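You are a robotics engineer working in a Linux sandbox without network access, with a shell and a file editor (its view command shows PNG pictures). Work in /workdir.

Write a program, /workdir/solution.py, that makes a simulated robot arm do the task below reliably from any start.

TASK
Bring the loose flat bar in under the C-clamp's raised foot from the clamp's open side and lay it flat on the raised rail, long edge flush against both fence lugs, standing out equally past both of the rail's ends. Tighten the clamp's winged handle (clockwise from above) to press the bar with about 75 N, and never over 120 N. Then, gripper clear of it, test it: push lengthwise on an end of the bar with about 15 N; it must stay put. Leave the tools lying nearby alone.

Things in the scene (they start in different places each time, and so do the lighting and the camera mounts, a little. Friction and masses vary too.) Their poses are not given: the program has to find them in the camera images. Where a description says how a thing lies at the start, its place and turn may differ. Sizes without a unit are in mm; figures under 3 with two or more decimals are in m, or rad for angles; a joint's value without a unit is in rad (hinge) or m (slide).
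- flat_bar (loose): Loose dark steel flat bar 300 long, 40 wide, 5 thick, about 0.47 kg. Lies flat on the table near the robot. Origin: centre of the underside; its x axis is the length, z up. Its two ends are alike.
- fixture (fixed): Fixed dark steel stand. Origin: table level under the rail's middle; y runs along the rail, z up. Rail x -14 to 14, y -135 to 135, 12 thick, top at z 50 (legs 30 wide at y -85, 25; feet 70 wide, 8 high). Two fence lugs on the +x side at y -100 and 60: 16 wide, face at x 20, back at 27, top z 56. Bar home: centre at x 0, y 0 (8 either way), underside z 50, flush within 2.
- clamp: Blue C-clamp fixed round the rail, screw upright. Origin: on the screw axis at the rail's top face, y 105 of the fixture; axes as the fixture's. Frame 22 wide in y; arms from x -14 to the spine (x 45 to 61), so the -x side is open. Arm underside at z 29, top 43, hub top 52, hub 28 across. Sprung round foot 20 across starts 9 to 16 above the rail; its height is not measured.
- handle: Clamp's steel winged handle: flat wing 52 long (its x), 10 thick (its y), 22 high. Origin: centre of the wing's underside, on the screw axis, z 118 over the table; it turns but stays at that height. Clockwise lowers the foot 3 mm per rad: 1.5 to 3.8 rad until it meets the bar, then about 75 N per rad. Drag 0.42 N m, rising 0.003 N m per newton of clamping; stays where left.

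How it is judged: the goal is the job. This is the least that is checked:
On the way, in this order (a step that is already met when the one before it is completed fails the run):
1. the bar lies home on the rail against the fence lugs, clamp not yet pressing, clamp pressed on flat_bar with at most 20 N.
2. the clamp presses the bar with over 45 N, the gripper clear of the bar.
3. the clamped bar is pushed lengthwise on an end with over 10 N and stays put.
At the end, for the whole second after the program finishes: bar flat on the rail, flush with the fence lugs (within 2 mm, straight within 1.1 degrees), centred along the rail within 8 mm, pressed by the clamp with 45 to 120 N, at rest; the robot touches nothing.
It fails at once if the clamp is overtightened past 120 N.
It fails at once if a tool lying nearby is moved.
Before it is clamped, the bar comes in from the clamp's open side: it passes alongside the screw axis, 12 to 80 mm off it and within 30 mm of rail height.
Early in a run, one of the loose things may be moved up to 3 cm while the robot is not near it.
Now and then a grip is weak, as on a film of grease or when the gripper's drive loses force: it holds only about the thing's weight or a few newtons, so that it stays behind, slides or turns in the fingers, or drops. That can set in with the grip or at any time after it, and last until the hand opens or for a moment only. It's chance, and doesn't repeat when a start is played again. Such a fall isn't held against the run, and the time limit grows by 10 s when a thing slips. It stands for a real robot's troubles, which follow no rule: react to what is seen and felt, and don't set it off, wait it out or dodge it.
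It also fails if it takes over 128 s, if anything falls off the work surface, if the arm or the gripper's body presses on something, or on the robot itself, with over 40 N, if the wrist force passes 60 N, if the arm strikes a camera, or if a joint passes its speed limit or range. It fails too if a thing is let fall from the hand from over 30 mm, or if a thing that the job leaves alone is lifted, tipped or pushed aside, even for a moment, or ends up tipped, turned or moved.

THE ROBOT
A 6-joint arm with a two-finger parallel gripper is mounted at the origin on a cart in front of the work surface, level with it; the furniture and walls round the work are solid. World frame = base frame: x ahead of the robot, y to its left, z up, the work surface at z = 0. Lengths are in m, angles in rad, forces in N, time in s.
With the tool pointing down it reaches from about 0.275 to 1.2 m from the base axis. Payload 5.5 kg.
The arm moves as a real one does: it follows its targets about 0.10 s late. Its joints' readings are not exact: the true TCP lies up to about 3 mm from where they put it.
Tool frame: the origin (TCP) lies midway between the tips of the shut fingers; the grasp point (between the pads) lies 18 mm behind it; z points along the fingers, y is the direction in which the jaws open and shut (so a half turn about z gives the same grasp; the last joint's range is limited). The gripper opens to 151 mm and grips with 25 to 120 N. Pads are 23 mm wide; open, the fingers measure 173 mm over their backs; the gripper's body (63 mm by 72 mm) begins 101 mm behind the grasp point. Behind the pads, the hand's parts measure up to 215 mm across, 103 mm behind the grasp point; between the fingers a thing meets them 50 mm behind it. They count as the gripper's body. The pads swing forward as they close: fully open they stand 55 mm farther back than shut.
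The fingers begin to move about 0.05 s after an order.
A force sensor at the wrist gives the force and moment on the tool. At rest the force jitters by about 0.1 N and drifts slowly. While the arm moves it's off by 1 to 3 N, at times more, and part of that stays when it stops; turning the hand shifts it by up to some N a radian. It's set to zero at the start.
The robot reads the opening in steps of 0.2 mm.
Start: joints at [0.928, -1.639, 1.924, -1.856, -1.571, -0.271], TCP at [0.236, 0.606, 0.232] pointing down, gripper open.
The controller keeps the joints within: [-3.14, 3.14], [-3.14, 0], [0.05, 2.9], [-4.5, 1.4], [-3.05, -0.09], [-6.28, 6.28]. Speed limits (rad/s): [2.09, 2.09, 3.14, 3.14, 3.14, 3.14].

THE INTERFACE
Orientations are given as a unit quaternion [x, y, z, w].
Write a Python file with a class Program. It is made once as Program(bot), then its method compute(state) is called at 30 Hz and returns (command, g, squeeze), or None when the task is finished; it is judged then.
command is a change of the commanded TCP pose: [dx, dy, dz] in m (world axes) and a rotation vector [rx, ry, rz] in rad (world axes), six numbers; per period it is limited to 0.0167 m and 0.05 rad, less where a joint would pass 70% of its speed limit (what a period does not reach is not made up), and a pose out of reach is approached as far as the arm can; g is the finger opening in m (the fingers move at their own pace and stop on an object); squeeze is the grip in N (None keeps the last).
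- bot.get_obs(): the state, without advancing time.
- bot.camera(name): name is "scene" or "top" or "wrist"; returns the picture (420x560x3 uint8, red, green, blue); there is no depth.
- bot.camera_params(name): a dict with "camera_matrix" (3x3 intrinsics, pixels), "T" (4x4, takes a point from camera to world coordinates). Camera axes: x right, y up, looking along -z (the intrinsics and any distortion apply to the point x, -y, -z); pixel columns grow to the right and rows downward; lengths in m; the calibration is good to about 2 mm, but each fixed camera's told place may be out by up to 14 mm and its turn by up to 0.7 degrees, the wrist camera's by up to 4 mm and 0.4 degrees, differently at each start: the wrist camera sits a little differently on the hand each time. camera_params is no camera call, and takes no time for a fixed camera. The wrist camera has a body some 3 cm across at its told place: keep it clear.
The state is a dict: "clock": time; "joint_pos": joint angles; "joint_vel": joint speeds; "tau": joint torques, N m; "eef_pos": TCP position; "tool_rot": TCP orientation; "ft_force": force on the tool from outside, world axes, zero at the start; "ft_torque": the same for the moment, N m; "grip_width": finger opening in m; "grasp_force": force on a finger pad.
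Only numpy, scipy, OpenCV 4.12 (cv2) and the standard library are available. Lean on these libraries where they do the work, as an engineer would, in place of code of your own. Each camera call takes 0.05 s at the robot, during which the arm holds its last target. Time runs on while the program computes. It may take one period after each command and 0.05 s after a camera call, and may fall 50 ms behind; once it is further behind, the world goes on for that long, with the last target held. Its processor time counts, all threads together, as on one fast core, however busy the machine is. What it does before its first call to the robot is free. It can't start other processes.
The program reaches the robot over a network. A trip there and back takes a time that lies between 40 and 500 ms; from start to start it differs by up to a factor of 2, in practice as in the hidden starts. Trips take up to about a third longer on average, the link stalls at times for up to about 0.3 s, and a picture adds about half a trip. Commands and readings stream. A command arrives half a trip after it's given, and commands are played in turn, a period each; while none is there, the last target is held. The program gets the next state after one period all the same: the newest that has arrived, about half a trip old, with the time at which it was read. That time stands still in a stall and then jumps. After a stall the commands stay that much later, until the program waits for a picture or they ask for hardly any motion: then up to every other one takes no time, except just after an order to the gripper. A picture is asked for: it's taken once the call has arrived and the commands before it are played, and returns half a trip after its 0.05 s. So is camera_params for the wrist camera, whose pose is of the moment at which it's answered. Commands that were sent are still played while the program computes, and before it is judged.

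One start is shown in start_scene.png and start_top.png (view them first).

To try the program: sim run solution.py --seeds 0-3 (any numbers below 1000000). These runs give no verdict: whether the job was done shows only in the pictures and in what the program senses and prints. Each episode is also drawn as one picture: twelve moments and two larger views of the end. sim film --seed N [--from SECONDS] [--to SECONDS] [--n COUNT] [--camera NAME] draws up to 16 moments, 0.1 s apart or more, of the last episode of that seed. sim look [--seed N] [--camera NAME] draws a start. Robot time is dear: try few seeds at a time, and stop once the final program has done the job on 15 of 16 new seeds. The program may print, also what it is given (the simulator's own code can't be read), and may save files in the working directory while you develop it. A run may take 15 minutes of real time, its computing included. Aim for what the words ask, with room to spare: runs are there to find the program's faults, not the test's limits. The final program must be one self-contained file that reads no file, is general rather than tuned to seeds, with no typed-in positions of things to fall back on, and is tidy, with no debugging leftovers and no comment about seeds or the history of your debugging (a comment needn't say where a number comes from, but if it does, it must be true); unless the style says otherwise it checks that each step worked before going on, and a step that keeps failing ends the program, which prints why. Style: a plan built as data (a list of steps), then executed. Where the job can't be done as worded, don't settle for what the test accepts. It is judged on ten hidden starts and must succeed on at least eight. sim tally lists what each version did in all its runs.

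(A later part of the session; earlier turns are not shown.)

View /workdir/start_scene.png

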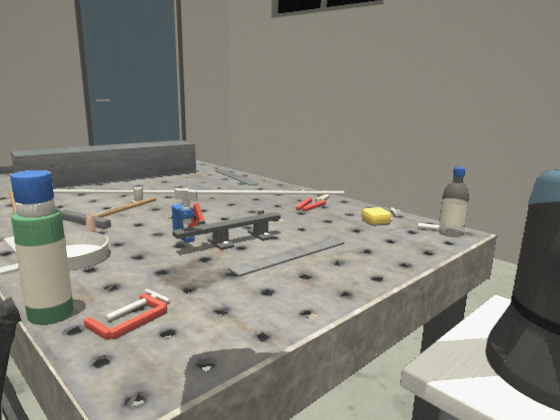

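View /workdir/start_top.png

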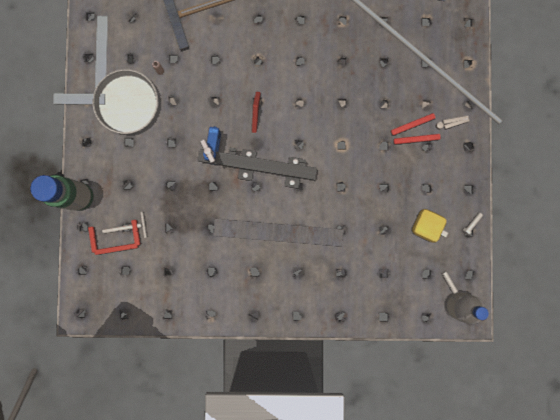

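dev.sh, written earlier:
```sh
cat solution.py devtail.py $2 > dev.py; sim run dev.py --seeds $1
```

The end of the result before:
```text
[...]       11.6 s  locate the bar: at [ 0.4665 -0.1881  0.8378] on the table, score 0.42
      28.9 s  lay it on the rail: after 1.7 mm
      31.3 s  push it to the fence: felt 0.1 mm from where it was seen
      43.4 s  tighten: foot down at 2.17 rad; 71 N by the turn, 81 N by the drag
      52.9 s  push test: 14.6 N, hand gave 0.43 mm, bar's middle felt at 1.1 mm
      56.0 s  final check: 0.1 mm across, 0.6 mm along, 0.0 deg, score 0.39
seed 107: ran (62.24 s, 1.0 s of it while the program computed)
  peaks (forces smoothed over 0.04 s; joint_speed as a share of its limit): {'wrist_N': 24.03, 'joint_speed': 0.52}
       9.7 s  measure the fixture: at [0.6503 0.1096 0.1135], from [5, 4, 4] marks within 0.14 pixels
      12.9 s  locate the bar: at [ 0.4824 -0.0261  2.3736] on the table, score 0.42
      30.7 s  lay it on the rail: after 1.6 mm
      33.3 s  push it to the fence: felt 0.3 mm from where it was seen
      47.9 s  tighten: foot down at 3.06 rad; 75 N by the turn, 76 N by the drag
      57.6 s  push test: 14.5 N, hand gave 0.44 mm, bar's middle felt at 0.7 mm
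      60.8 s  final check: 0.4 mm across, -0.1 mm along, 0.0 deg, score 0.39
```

```bash
cd /workdir; sim run solution.py --seeds 108-115 > o2.txt; grep -E "^seed.*ran|peaks|FAILED|Stop|Trace|Error|tighten|push test|final|dragged|clear: done|fence|lay|grasp" o2.txt; sim tally; python3 - <<'E'
import cv2,numpy as np,glob
ims=[]
for s in range(100,116):
    im=cv2.imread(sorted(glob.glob(f'pics/film_*_{s}.png'))[-1]); ims.append(cv2.resize(im[675:,:600],(480,360),interpolation=cv2.INTER_AREA))
cv2.imwrite('m.png',np.vstack([np.hstack(ims[i:i+4]) for i in range(0,16,4)]))
E
```

View /workdir/m.png

```text
seed 108: ran (66.43 s, 0.78 s of it while the program computed)
  peaks (forces smoothed over 0.04 s; joint_speed as a share of its limit): {'wrist_N': 23.38, 'joint_speed': 0.52}
      23.9 s  grasp the bar: 0 mm from its middle, table at -0.6 mm
      33.9 s  lay it on the rail: after 1.6 mm
      36.8 s  push it to the fence: felt 0.1 mm from where it was seen
      51.8 s  tighten: foot down at 2.99 rad; 69 N by the turn, 81 N by the drag
      61.7 s  push test: 14.8 N, hand gave 0.42 mm, bar's middle felt at 1.0 mm
      65.0 s  final check: 0.0 mm across, 1.9 mm along, 0.2 deg, score 0.39
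seed 109: ran (57.53 s, 0.78 s of it while the program computed)
  peaks (forces smoothed over 0.04 s; joint_speed as a share of its limit): {'wrist_N': 20.86, 'joint_speed': 0.52}
      20.9 s  grasp the bar: 0 mm from its middle, table at -0.6 mm
      29.4 s  lay it on the rail: after 1.8 mm
      32.0 s  push it to the fence: felt -0.1 mm from where it was seen
      43.4 s  tighten: foot down at 1.60 rad; 67 N by the turn, 84 N by the drag
      53.7 s  push test: 14.6 N, hand gave 0.57 mm, bar's middle felt at 3.6 mm
      56.1 s  final check: -0.4 mm across, 1.5 mm along, 0.0 deg, score 0.41
seed 110: ran (64.68 s, 0.88 s of it while the program computed)
  peaks (forces smoothed over 0.04 s; joint_speed as a share of its limit): {'wrist_N': 20.82, 'joint_speed': 0.52}
      22.8 s  grasp the bar: 0 mm from its middle, table at -0.6 mm
      32.7 s  lay it on the rail: after 1.6 mm
      35.6 s  push it to the fence: felt 0.2 mm from where it was seen
      49.7 s  tighten: foot down at 2.74 rad; 68 N by the turn, 84 N by the drag
      59.9 s  push test: 14.8 N, hand gave 0.44 mm, bar's middle felt at 1.4 mm
      63.2 s  final check: 0.4 mm across, 0.5 mm along, 0.2 deg, score 0.43
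seed 111: ran (82.02 s, 1.52 s of it while the program computed)
  peaks (forces smoothed over 0.04 s; joint_speed as a share of its limit): {'wrist_N': 2.01, 'joint_speed': 0.47}
      12.3 s  make room for the fingers FAILED: no way to get the bar away from the fixture
      35.2 s  make room for the fingers FAILED: the bar did not come far enough
      57.8 s  make room for the fingers FAILED: the bar did not come far enough
      80.5 s  make room for the fingers FAILED: the bar did not come far enough
    Stopping with the job not done, at 'make room for the fingers': the bar did not come far enough
seed 112: ran (58.5 s, 1.04 s of it while the program computed)
  peaks (forces smoothed over 0.04 s; joint_speed as a share of its limit): {'wrist_N': 20.66, 'joint_speed': 0.52}
      20.0 s  grasp the bar: 0 mm from its middle, table at -0.8 mm
      28.2 s  lay it on the rail: after 1.4 mm
      30.6 s  push it to the fence: felt -0.1 mm from where it was seen
      45.0 s  tighten: foot down at 3.28 rad; 68 N by the turn, 83 N by the drag
      54.8 s  push test: 14.5 N, hand gave 0.64 mm, bar's middle felt at 2.5 mm
      57.1 s  final check: -0.1 mm across, -0.0 mm along, 0.2 deg, score 0.43
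seed 113: ran (61.7 s, 0.82 s of it while the program computed)
  peaks (forces smoothed over 0.04 s; joint_speed as a share of its limit): {'wrist_N': 21.36, 'joint_speed': 0.46}
      22.3 s  grasp the bar: 0 mm from its middle, table at -0.6 mm
      32.2 s  lay it on the rail: after 1.5 mm
      35.2 s  push it to the fence: felt 1.0 mm from where it was seen
      47.1 s  tighten: foot down at 1.89 rad; 63 N by the turn, 87 N by the drag
      57.8 s  push test: 14.5 N, hand gave 0.59 mm, bar's middle felt at 2.7 mm
      60.3 s  final check: 0.5 mm across, 0.6 mm along, -0.5 deg, score 0.40
seed 114: ran (67.31 s, 0.98 s of it while the program computed)
  peaks (forces smoothed over 0.04 s; joint_speed as a share of its limit): {'wrist_N': 24.55, 'joint_speed': 0.51}
      19.9 s  grasp the bar: 0 mm from its middle, table at -0.8 mm
      20.4 s  lift the bar FAILED: the bar slipped from the fingers
      30.9 s  grasp the bar: 0 mm from its middle, table at -0.9 mm
      39.4 s  lay it on the rail: after 1.7 mm
      41.9 s  push it to the fence: felt 0.6 mm from where it was seen
      53.5 s  tighten: foot down at 1.89 rad; 69 N by the turn, 81 N by the drag
      63.5 s  push test: 14.4 N, hand gave 0.53 mm, bar's middle felt at 3.0 mm
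      65.9 s  final check: -0.2 mm across, -0.5 mm along, -0.2 deg, score 0.40
seed 115: ran (61.33 s, 0.99 s of it while the program computed)
  peaks (forces smoothed over 0.04 s; joint_speed as a share of its limit): {'wrist_N': 21.65, 'joint_speed': 0.53}
      22.1 s  grasp the bar: 0 mm from its middle, table at -0.5 mm
      31.3 s  lay it on the rail: after 1.6 mm
      34.1 s  push it to the fence: felt 0.5 mm from where it was seen
      47.0 s  tighten: foot down at 2.35 rad; 66 N by the turn, 83 N by the drag
      57.4 s  push test: 14.4 N, hand gave 0.57 mm, bar's middle felt at 2.1 mm
      59.9 s  final check: -0.2 mm across, -1.2 mm along, 0.2 deg, score 0.43
versions 1-1: 1 runs
version 2, p1.py: 4 runs, on seeds 0-3; peak wrist force 3 N, highest fall 0 mm, largest shift of a thing to be left alone 0 mm
version 3, p2.py: 1 runs, on seeds 0; peak wrist force 36 N, highest fall 0 mm, largest shift of a thing to be left alone 0 mm
version 4, p3.py: 1 runs, on seeds 1; peak wrist force 1 N, highest fall 0 mm, largest shift of a thing to be left alone 0 mm
version 5, dev.py: 1 runs, on seeds 0; peak wrist force 21 N, highest fall 0 mm, largest shift of a thing to be left alone 0 mm
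version 6, dev.py: 1 runs, on seeds 0; peak wrist force 20 N, highest fall 0 mm, largest shift of a thing to be left alone 0 mm
version 7, dev.py: 1 runs, on seeds 1; peak wrist force 23 N, highest fall 0 mm, largest shift of a thing to be left alone 0 mm
version 8, dev.py: 4 runs, on seeds 2-3,11-12; peak wrist force 28 N, highest fall 2 mm, largest shift of a thing to be left alone 0 mm
version 9, dev.py: 1 runs, on seeds 2; peak wrist force 14 N, highest fall 25 mm, largest shift of a thing to be left alone 0 mm
version 10, dev.py: 1 runs, on seeds 4; peak wrist force 23 N, highest fall 6 mm, largest shift of a thing to be left alone 0 mm
version 11, dev.py: 1 runs, on seeds 2; peak wrist force 26 N, highest fall 30 mm, largest shift of a thing to be left alone 0 mm
version 12, dev.py: 1 runs, on seeds 5; peak wrist force 22 N, highest fall 0 mm, largest shift of a thing to be left alone 0 mm
version 13, solution.py as it stands: 16 runs, on seeds 100-115; peak wrist force 28 N, highest fall 0 mm, largest shift of a thing to be left alone 0 mm
```

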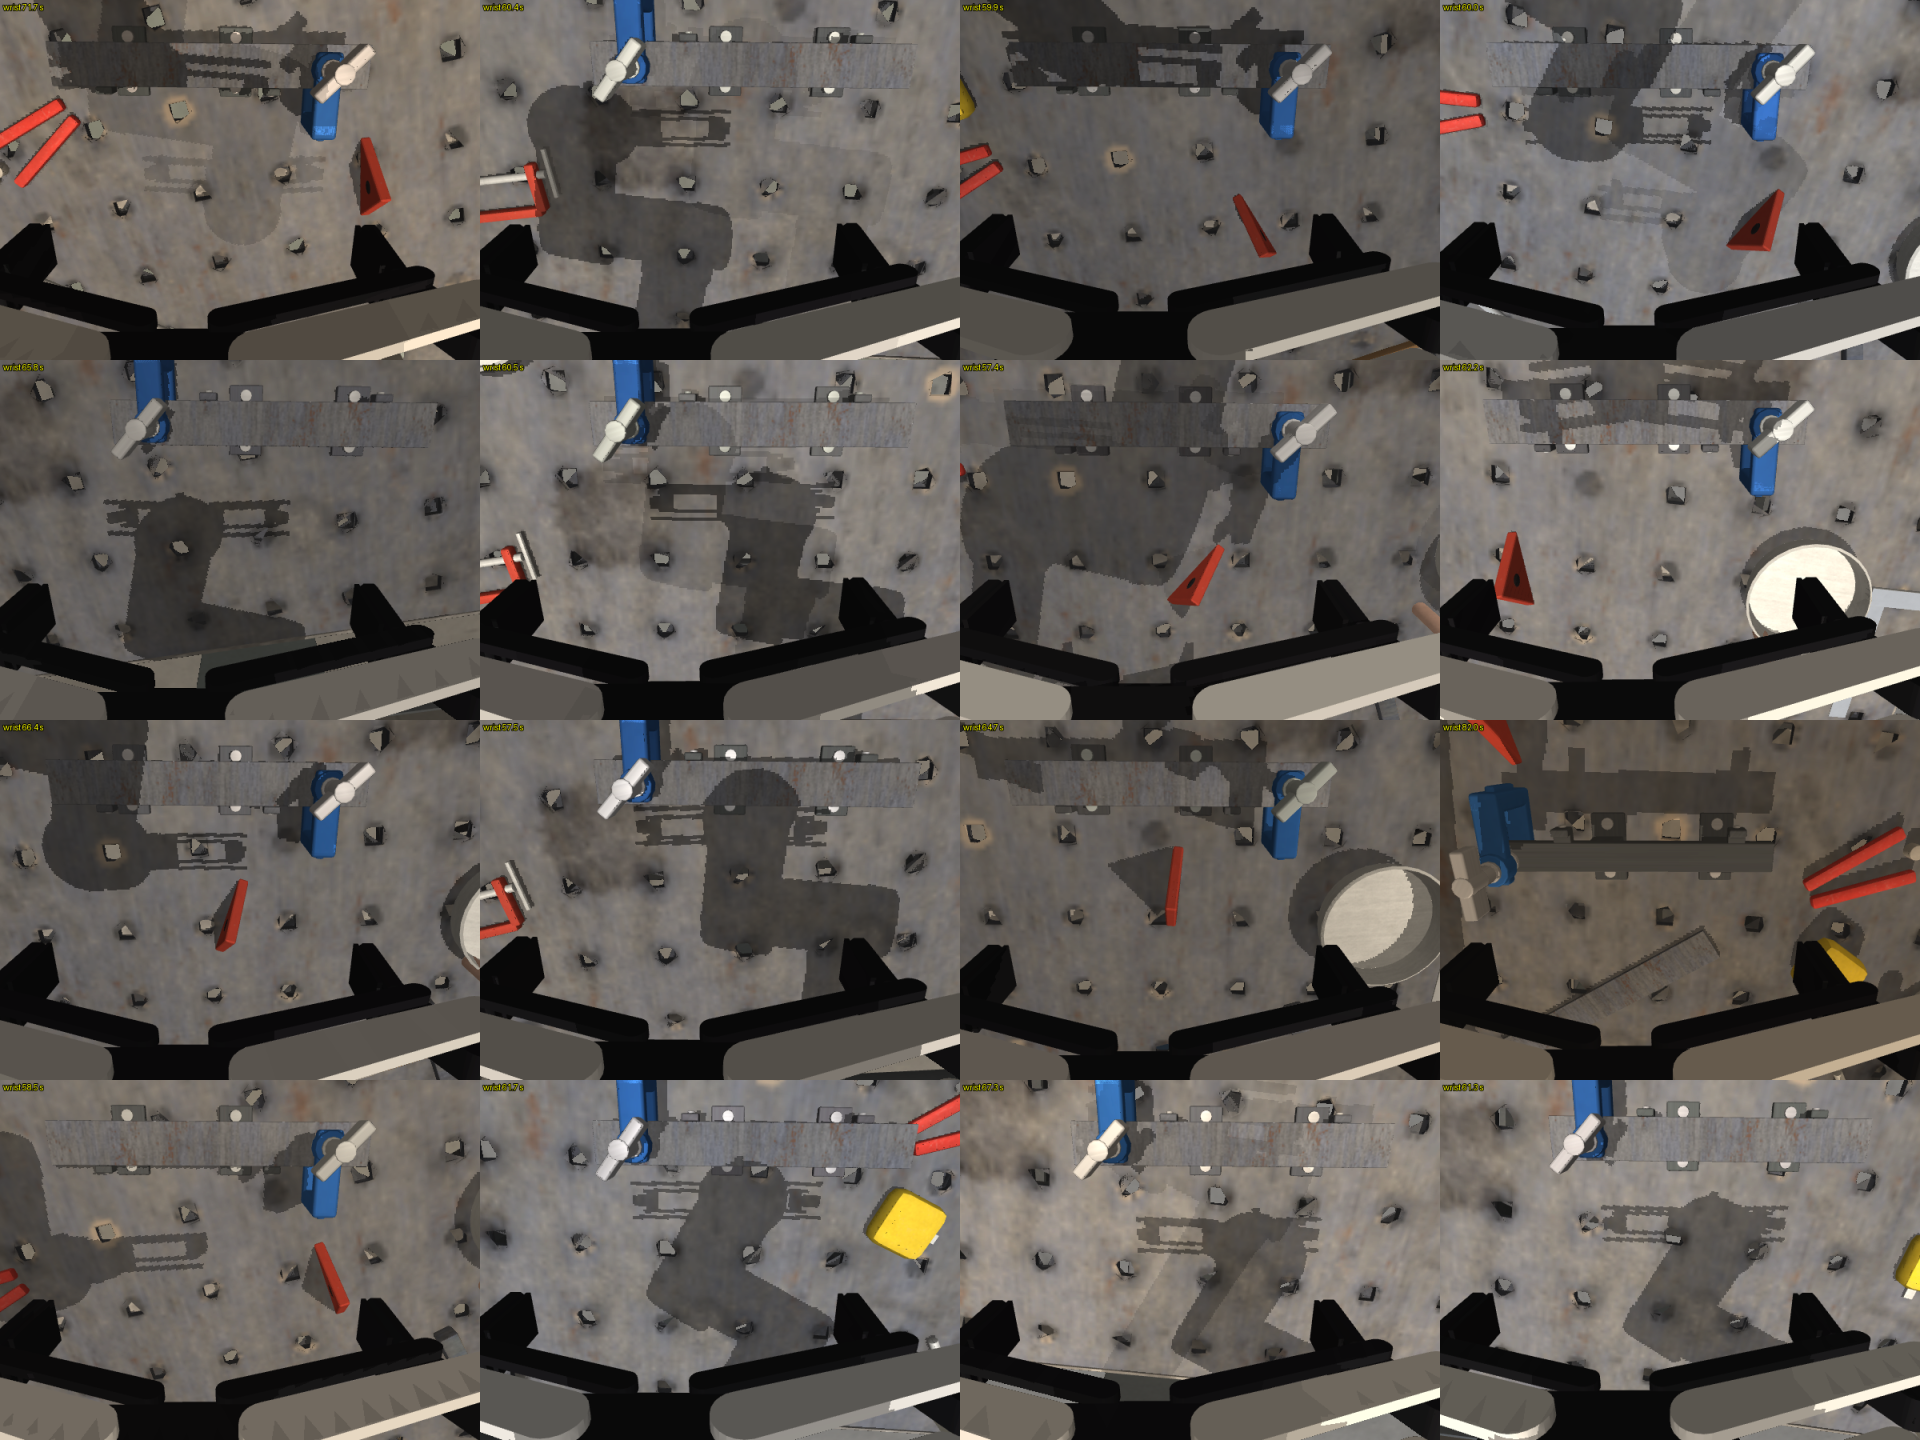

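```bash
cd /workdir; sed -n '/^seed 111: ran/,/Stopping/p' o2.txt | cut -c1-170; mkdir -p dev; mv p?.py t?.py a1.py e.py exp?.py fw.py vis.py show.py lg.py pl.py dev.py dev.sh devtail.py o?.txt m.png m2.png d dev/; rm -rf __pycache__; grep -nE "seed|pickle|open\(" solution.py; wc -l solution.py; sim tally | tail -1; ls
```

```text
seed 111: ran (82.02 s, 1.52 s of it while the program computed)
  peaks (forces smoothed over 0.04 s; joint_speed as a share of its limit): {'wrist_N': 2.01, 'joint_speed': 0.47}
  printed:
       0.2 s  survey: fixture near [ 0.708 -0.128  0.079], bar near [ 0.766 -0.182  1.623]
       9.9 s  measure the fixture: at [ 0.7079 -0.1149  0.0766], from [5, 4, 4] marks within 0.10 pixels
      12.3 s  locate the bar: at [ 0.7662 -0.1572  1.6493] on the table, score 0.29
      12.3 s  make room for the fingers FAILED: no way to get the bar away from the fixture
      13.5 s  locate the bar: at [ 0.7663 -0.1585  1.645 ] on the table, score 0.26
      35.2 s  make room for the fingers FAILED: the bar did not come far enough
      36.1 s  locate the bar: at [ 0.7663 -0.1584  1.645 ] on the table, score 0.27
      57.8 s  make room for the fingers FAILED: the bar did not come far enough
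      58.7 s  locate the bar: at [ 0.7663 -0.1584  1.645 ] on the table, score 0.27
      80.5 s  make room for the fingers FAILED: the bar did not come far enough
    Stopping with the job not done, at 'make room for the fingers': the bar did not come far enough
896 solution.py
version 13, solution.py as it stands: 16 runs, on seeds 100-115; peak wrist force 28 N, highest fall 0 mm, largest shift of a thing to be left alone 0 mm
dev
pics
solution.py
start_scene.png
start_top.png
mv: cannot stat 'pl.py': No such file or directory
```

```bash
cd /workdir; grep -oE "def \w+" solution.py | sort | uniq -d; sed -n 1,62p solution.py; python3 -B -c "import solution; print([s.name for s in solution.PLAN])"
```

```text
def __init__
def room
"""Clamp a flat bar on a rail against two fence lugs, then test that it holds.

The job is the list PLAN at the end of this file. Each step is a generator that yields one command per
period and raises StepFailed if its check fails; the plan says at which step to take the job up again.
Planar poses are (x, y, yaw). Hand poses are (x, y, z, yaw), the tool always pointing down.
"""
from collections import Counter, deque, namedtuple
from contextlib import suppress

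import cv2
import numpy as np
from scipy.interpolate import BPoly
from scipy.optimize import least_squares
from scipy.spatial.transform import Rotation

DT = 1 / 30
QUARTER = np.pi / 2

# The bar, and the fixture in its own frame. Boxes are (x, y, half size in x, half size in y).
BAR_L, BAR_W, BAR_T, BAR_WEIGHT = 0.300, 0.040, 0.005, 4.6
BAR_HALF = (BAR_L / 2, BAR_W / 2)
RAIL_TOP = 0.050
RAIL = [(0.0, 0.0, 0.014, 0.135)]
LUGS = [(0.0235, y, 0.0035, 0.008) for y in (-0.100, 0.060)]
FEET = [(0.0, y, 0.035, 0.015) for y in (-0.085, 0.025)]
CLAMP = [(0.025, 0.105, 0.040, 0.014)]
HANDLE = [(0.0, 0.105, 0.026, 0.026)]
BOLTS = np.array([[x, y] for y in (-0.085, 0.025) for x in (-0.025, 0.025)])
BOLT_TOP, BOLT_R = 0.0115, 0.0055
SCREW = np.array([0.0, 0.105])
WING_L, WING_T, WING_TOP = 0.052, 0.010, 0.140
FREE_TURN, CLAMP_PER_RAD = (1.5, 3.8), 75.0
DRAG_PER_N = 0.0039  # N m: the screw's 0.003, plus friction that was measured by turning the handle to and fro

# The hand.
FINGER_LINK, FINGER_HALF = 0.080, 0.0115
OPEN, AROUND_BAR, LOOSE_ON_BAR, AROUND_WING = 0.151, 0.052, 0.046, 0.030
# Its half size along and across the bar, at the height of each part of the fixture.
GRIP_ON_TABLE = [(FEET, (0.012, 0.038)), (RAIL + LUGS, (0.014, 0.050)), (CLAMP + HANDLE, (0.033, 0.060))]
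GRIP_ON_RAIL = [(LUGS, (0.013, 0.038)), (CLAMP + HANDLE, (0.023, 0.060))]
SHUT_ON_TABLE = [(RAIL + LUGS, (0.024, 0.014)), (CLAMP + HANDLE, (0.036, 0.032))]

# How the job is done.
CLAMP_FORCE, TEST_FORCE = 75.0, 15.0
BAR_SQUEEZE, WING_SQUEEZE = 50.0, 75.0
BAR_HELD = (0.033, 0.042)                          # opening on the bar; the fingers flex as they squeeze
TIP_GAP = 0.0007                                   # fingertips over the surface that the gripped bar lies on
CARRY_HEIGHT, ENTRY_HEIGHT = 0.066, RAIL_TOP + 0.0026
ENTRY = [(-0.085, 0.12), (-0.030, 0.12), (-0.003, 0.0)]  # the bar's x and slant on its way under the foot
TRAVEL_Z = 0.170                                   # TCP height that clears the fixture
WORK_AREA = np.array([0.6, 0.0, 0.0])              # middle of the region that is searched in the top picture
OUT_OF_VIEW = (0.3, -0.3, 0.35)                    # where the hand does not hide that region
MAX_FAILURES = 4


class StepFailed(Exception):
    pass


def require(condition, why):
    if not condition:
        raise StepFailed(why)
['survey', 'measure the fixture', 'locate the bar', 'make room for the fingers', 'grasp the bar', 'slide it clear', 'lift the bar', 'carry it to the open side', 'slide it under the foot', 'lay it on the rail', 'push it to the fence', 'inspect the bar', 'locate the wing', 'grip the wing', 'tighten', 'release the wing', 'push test', 'final check']
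```

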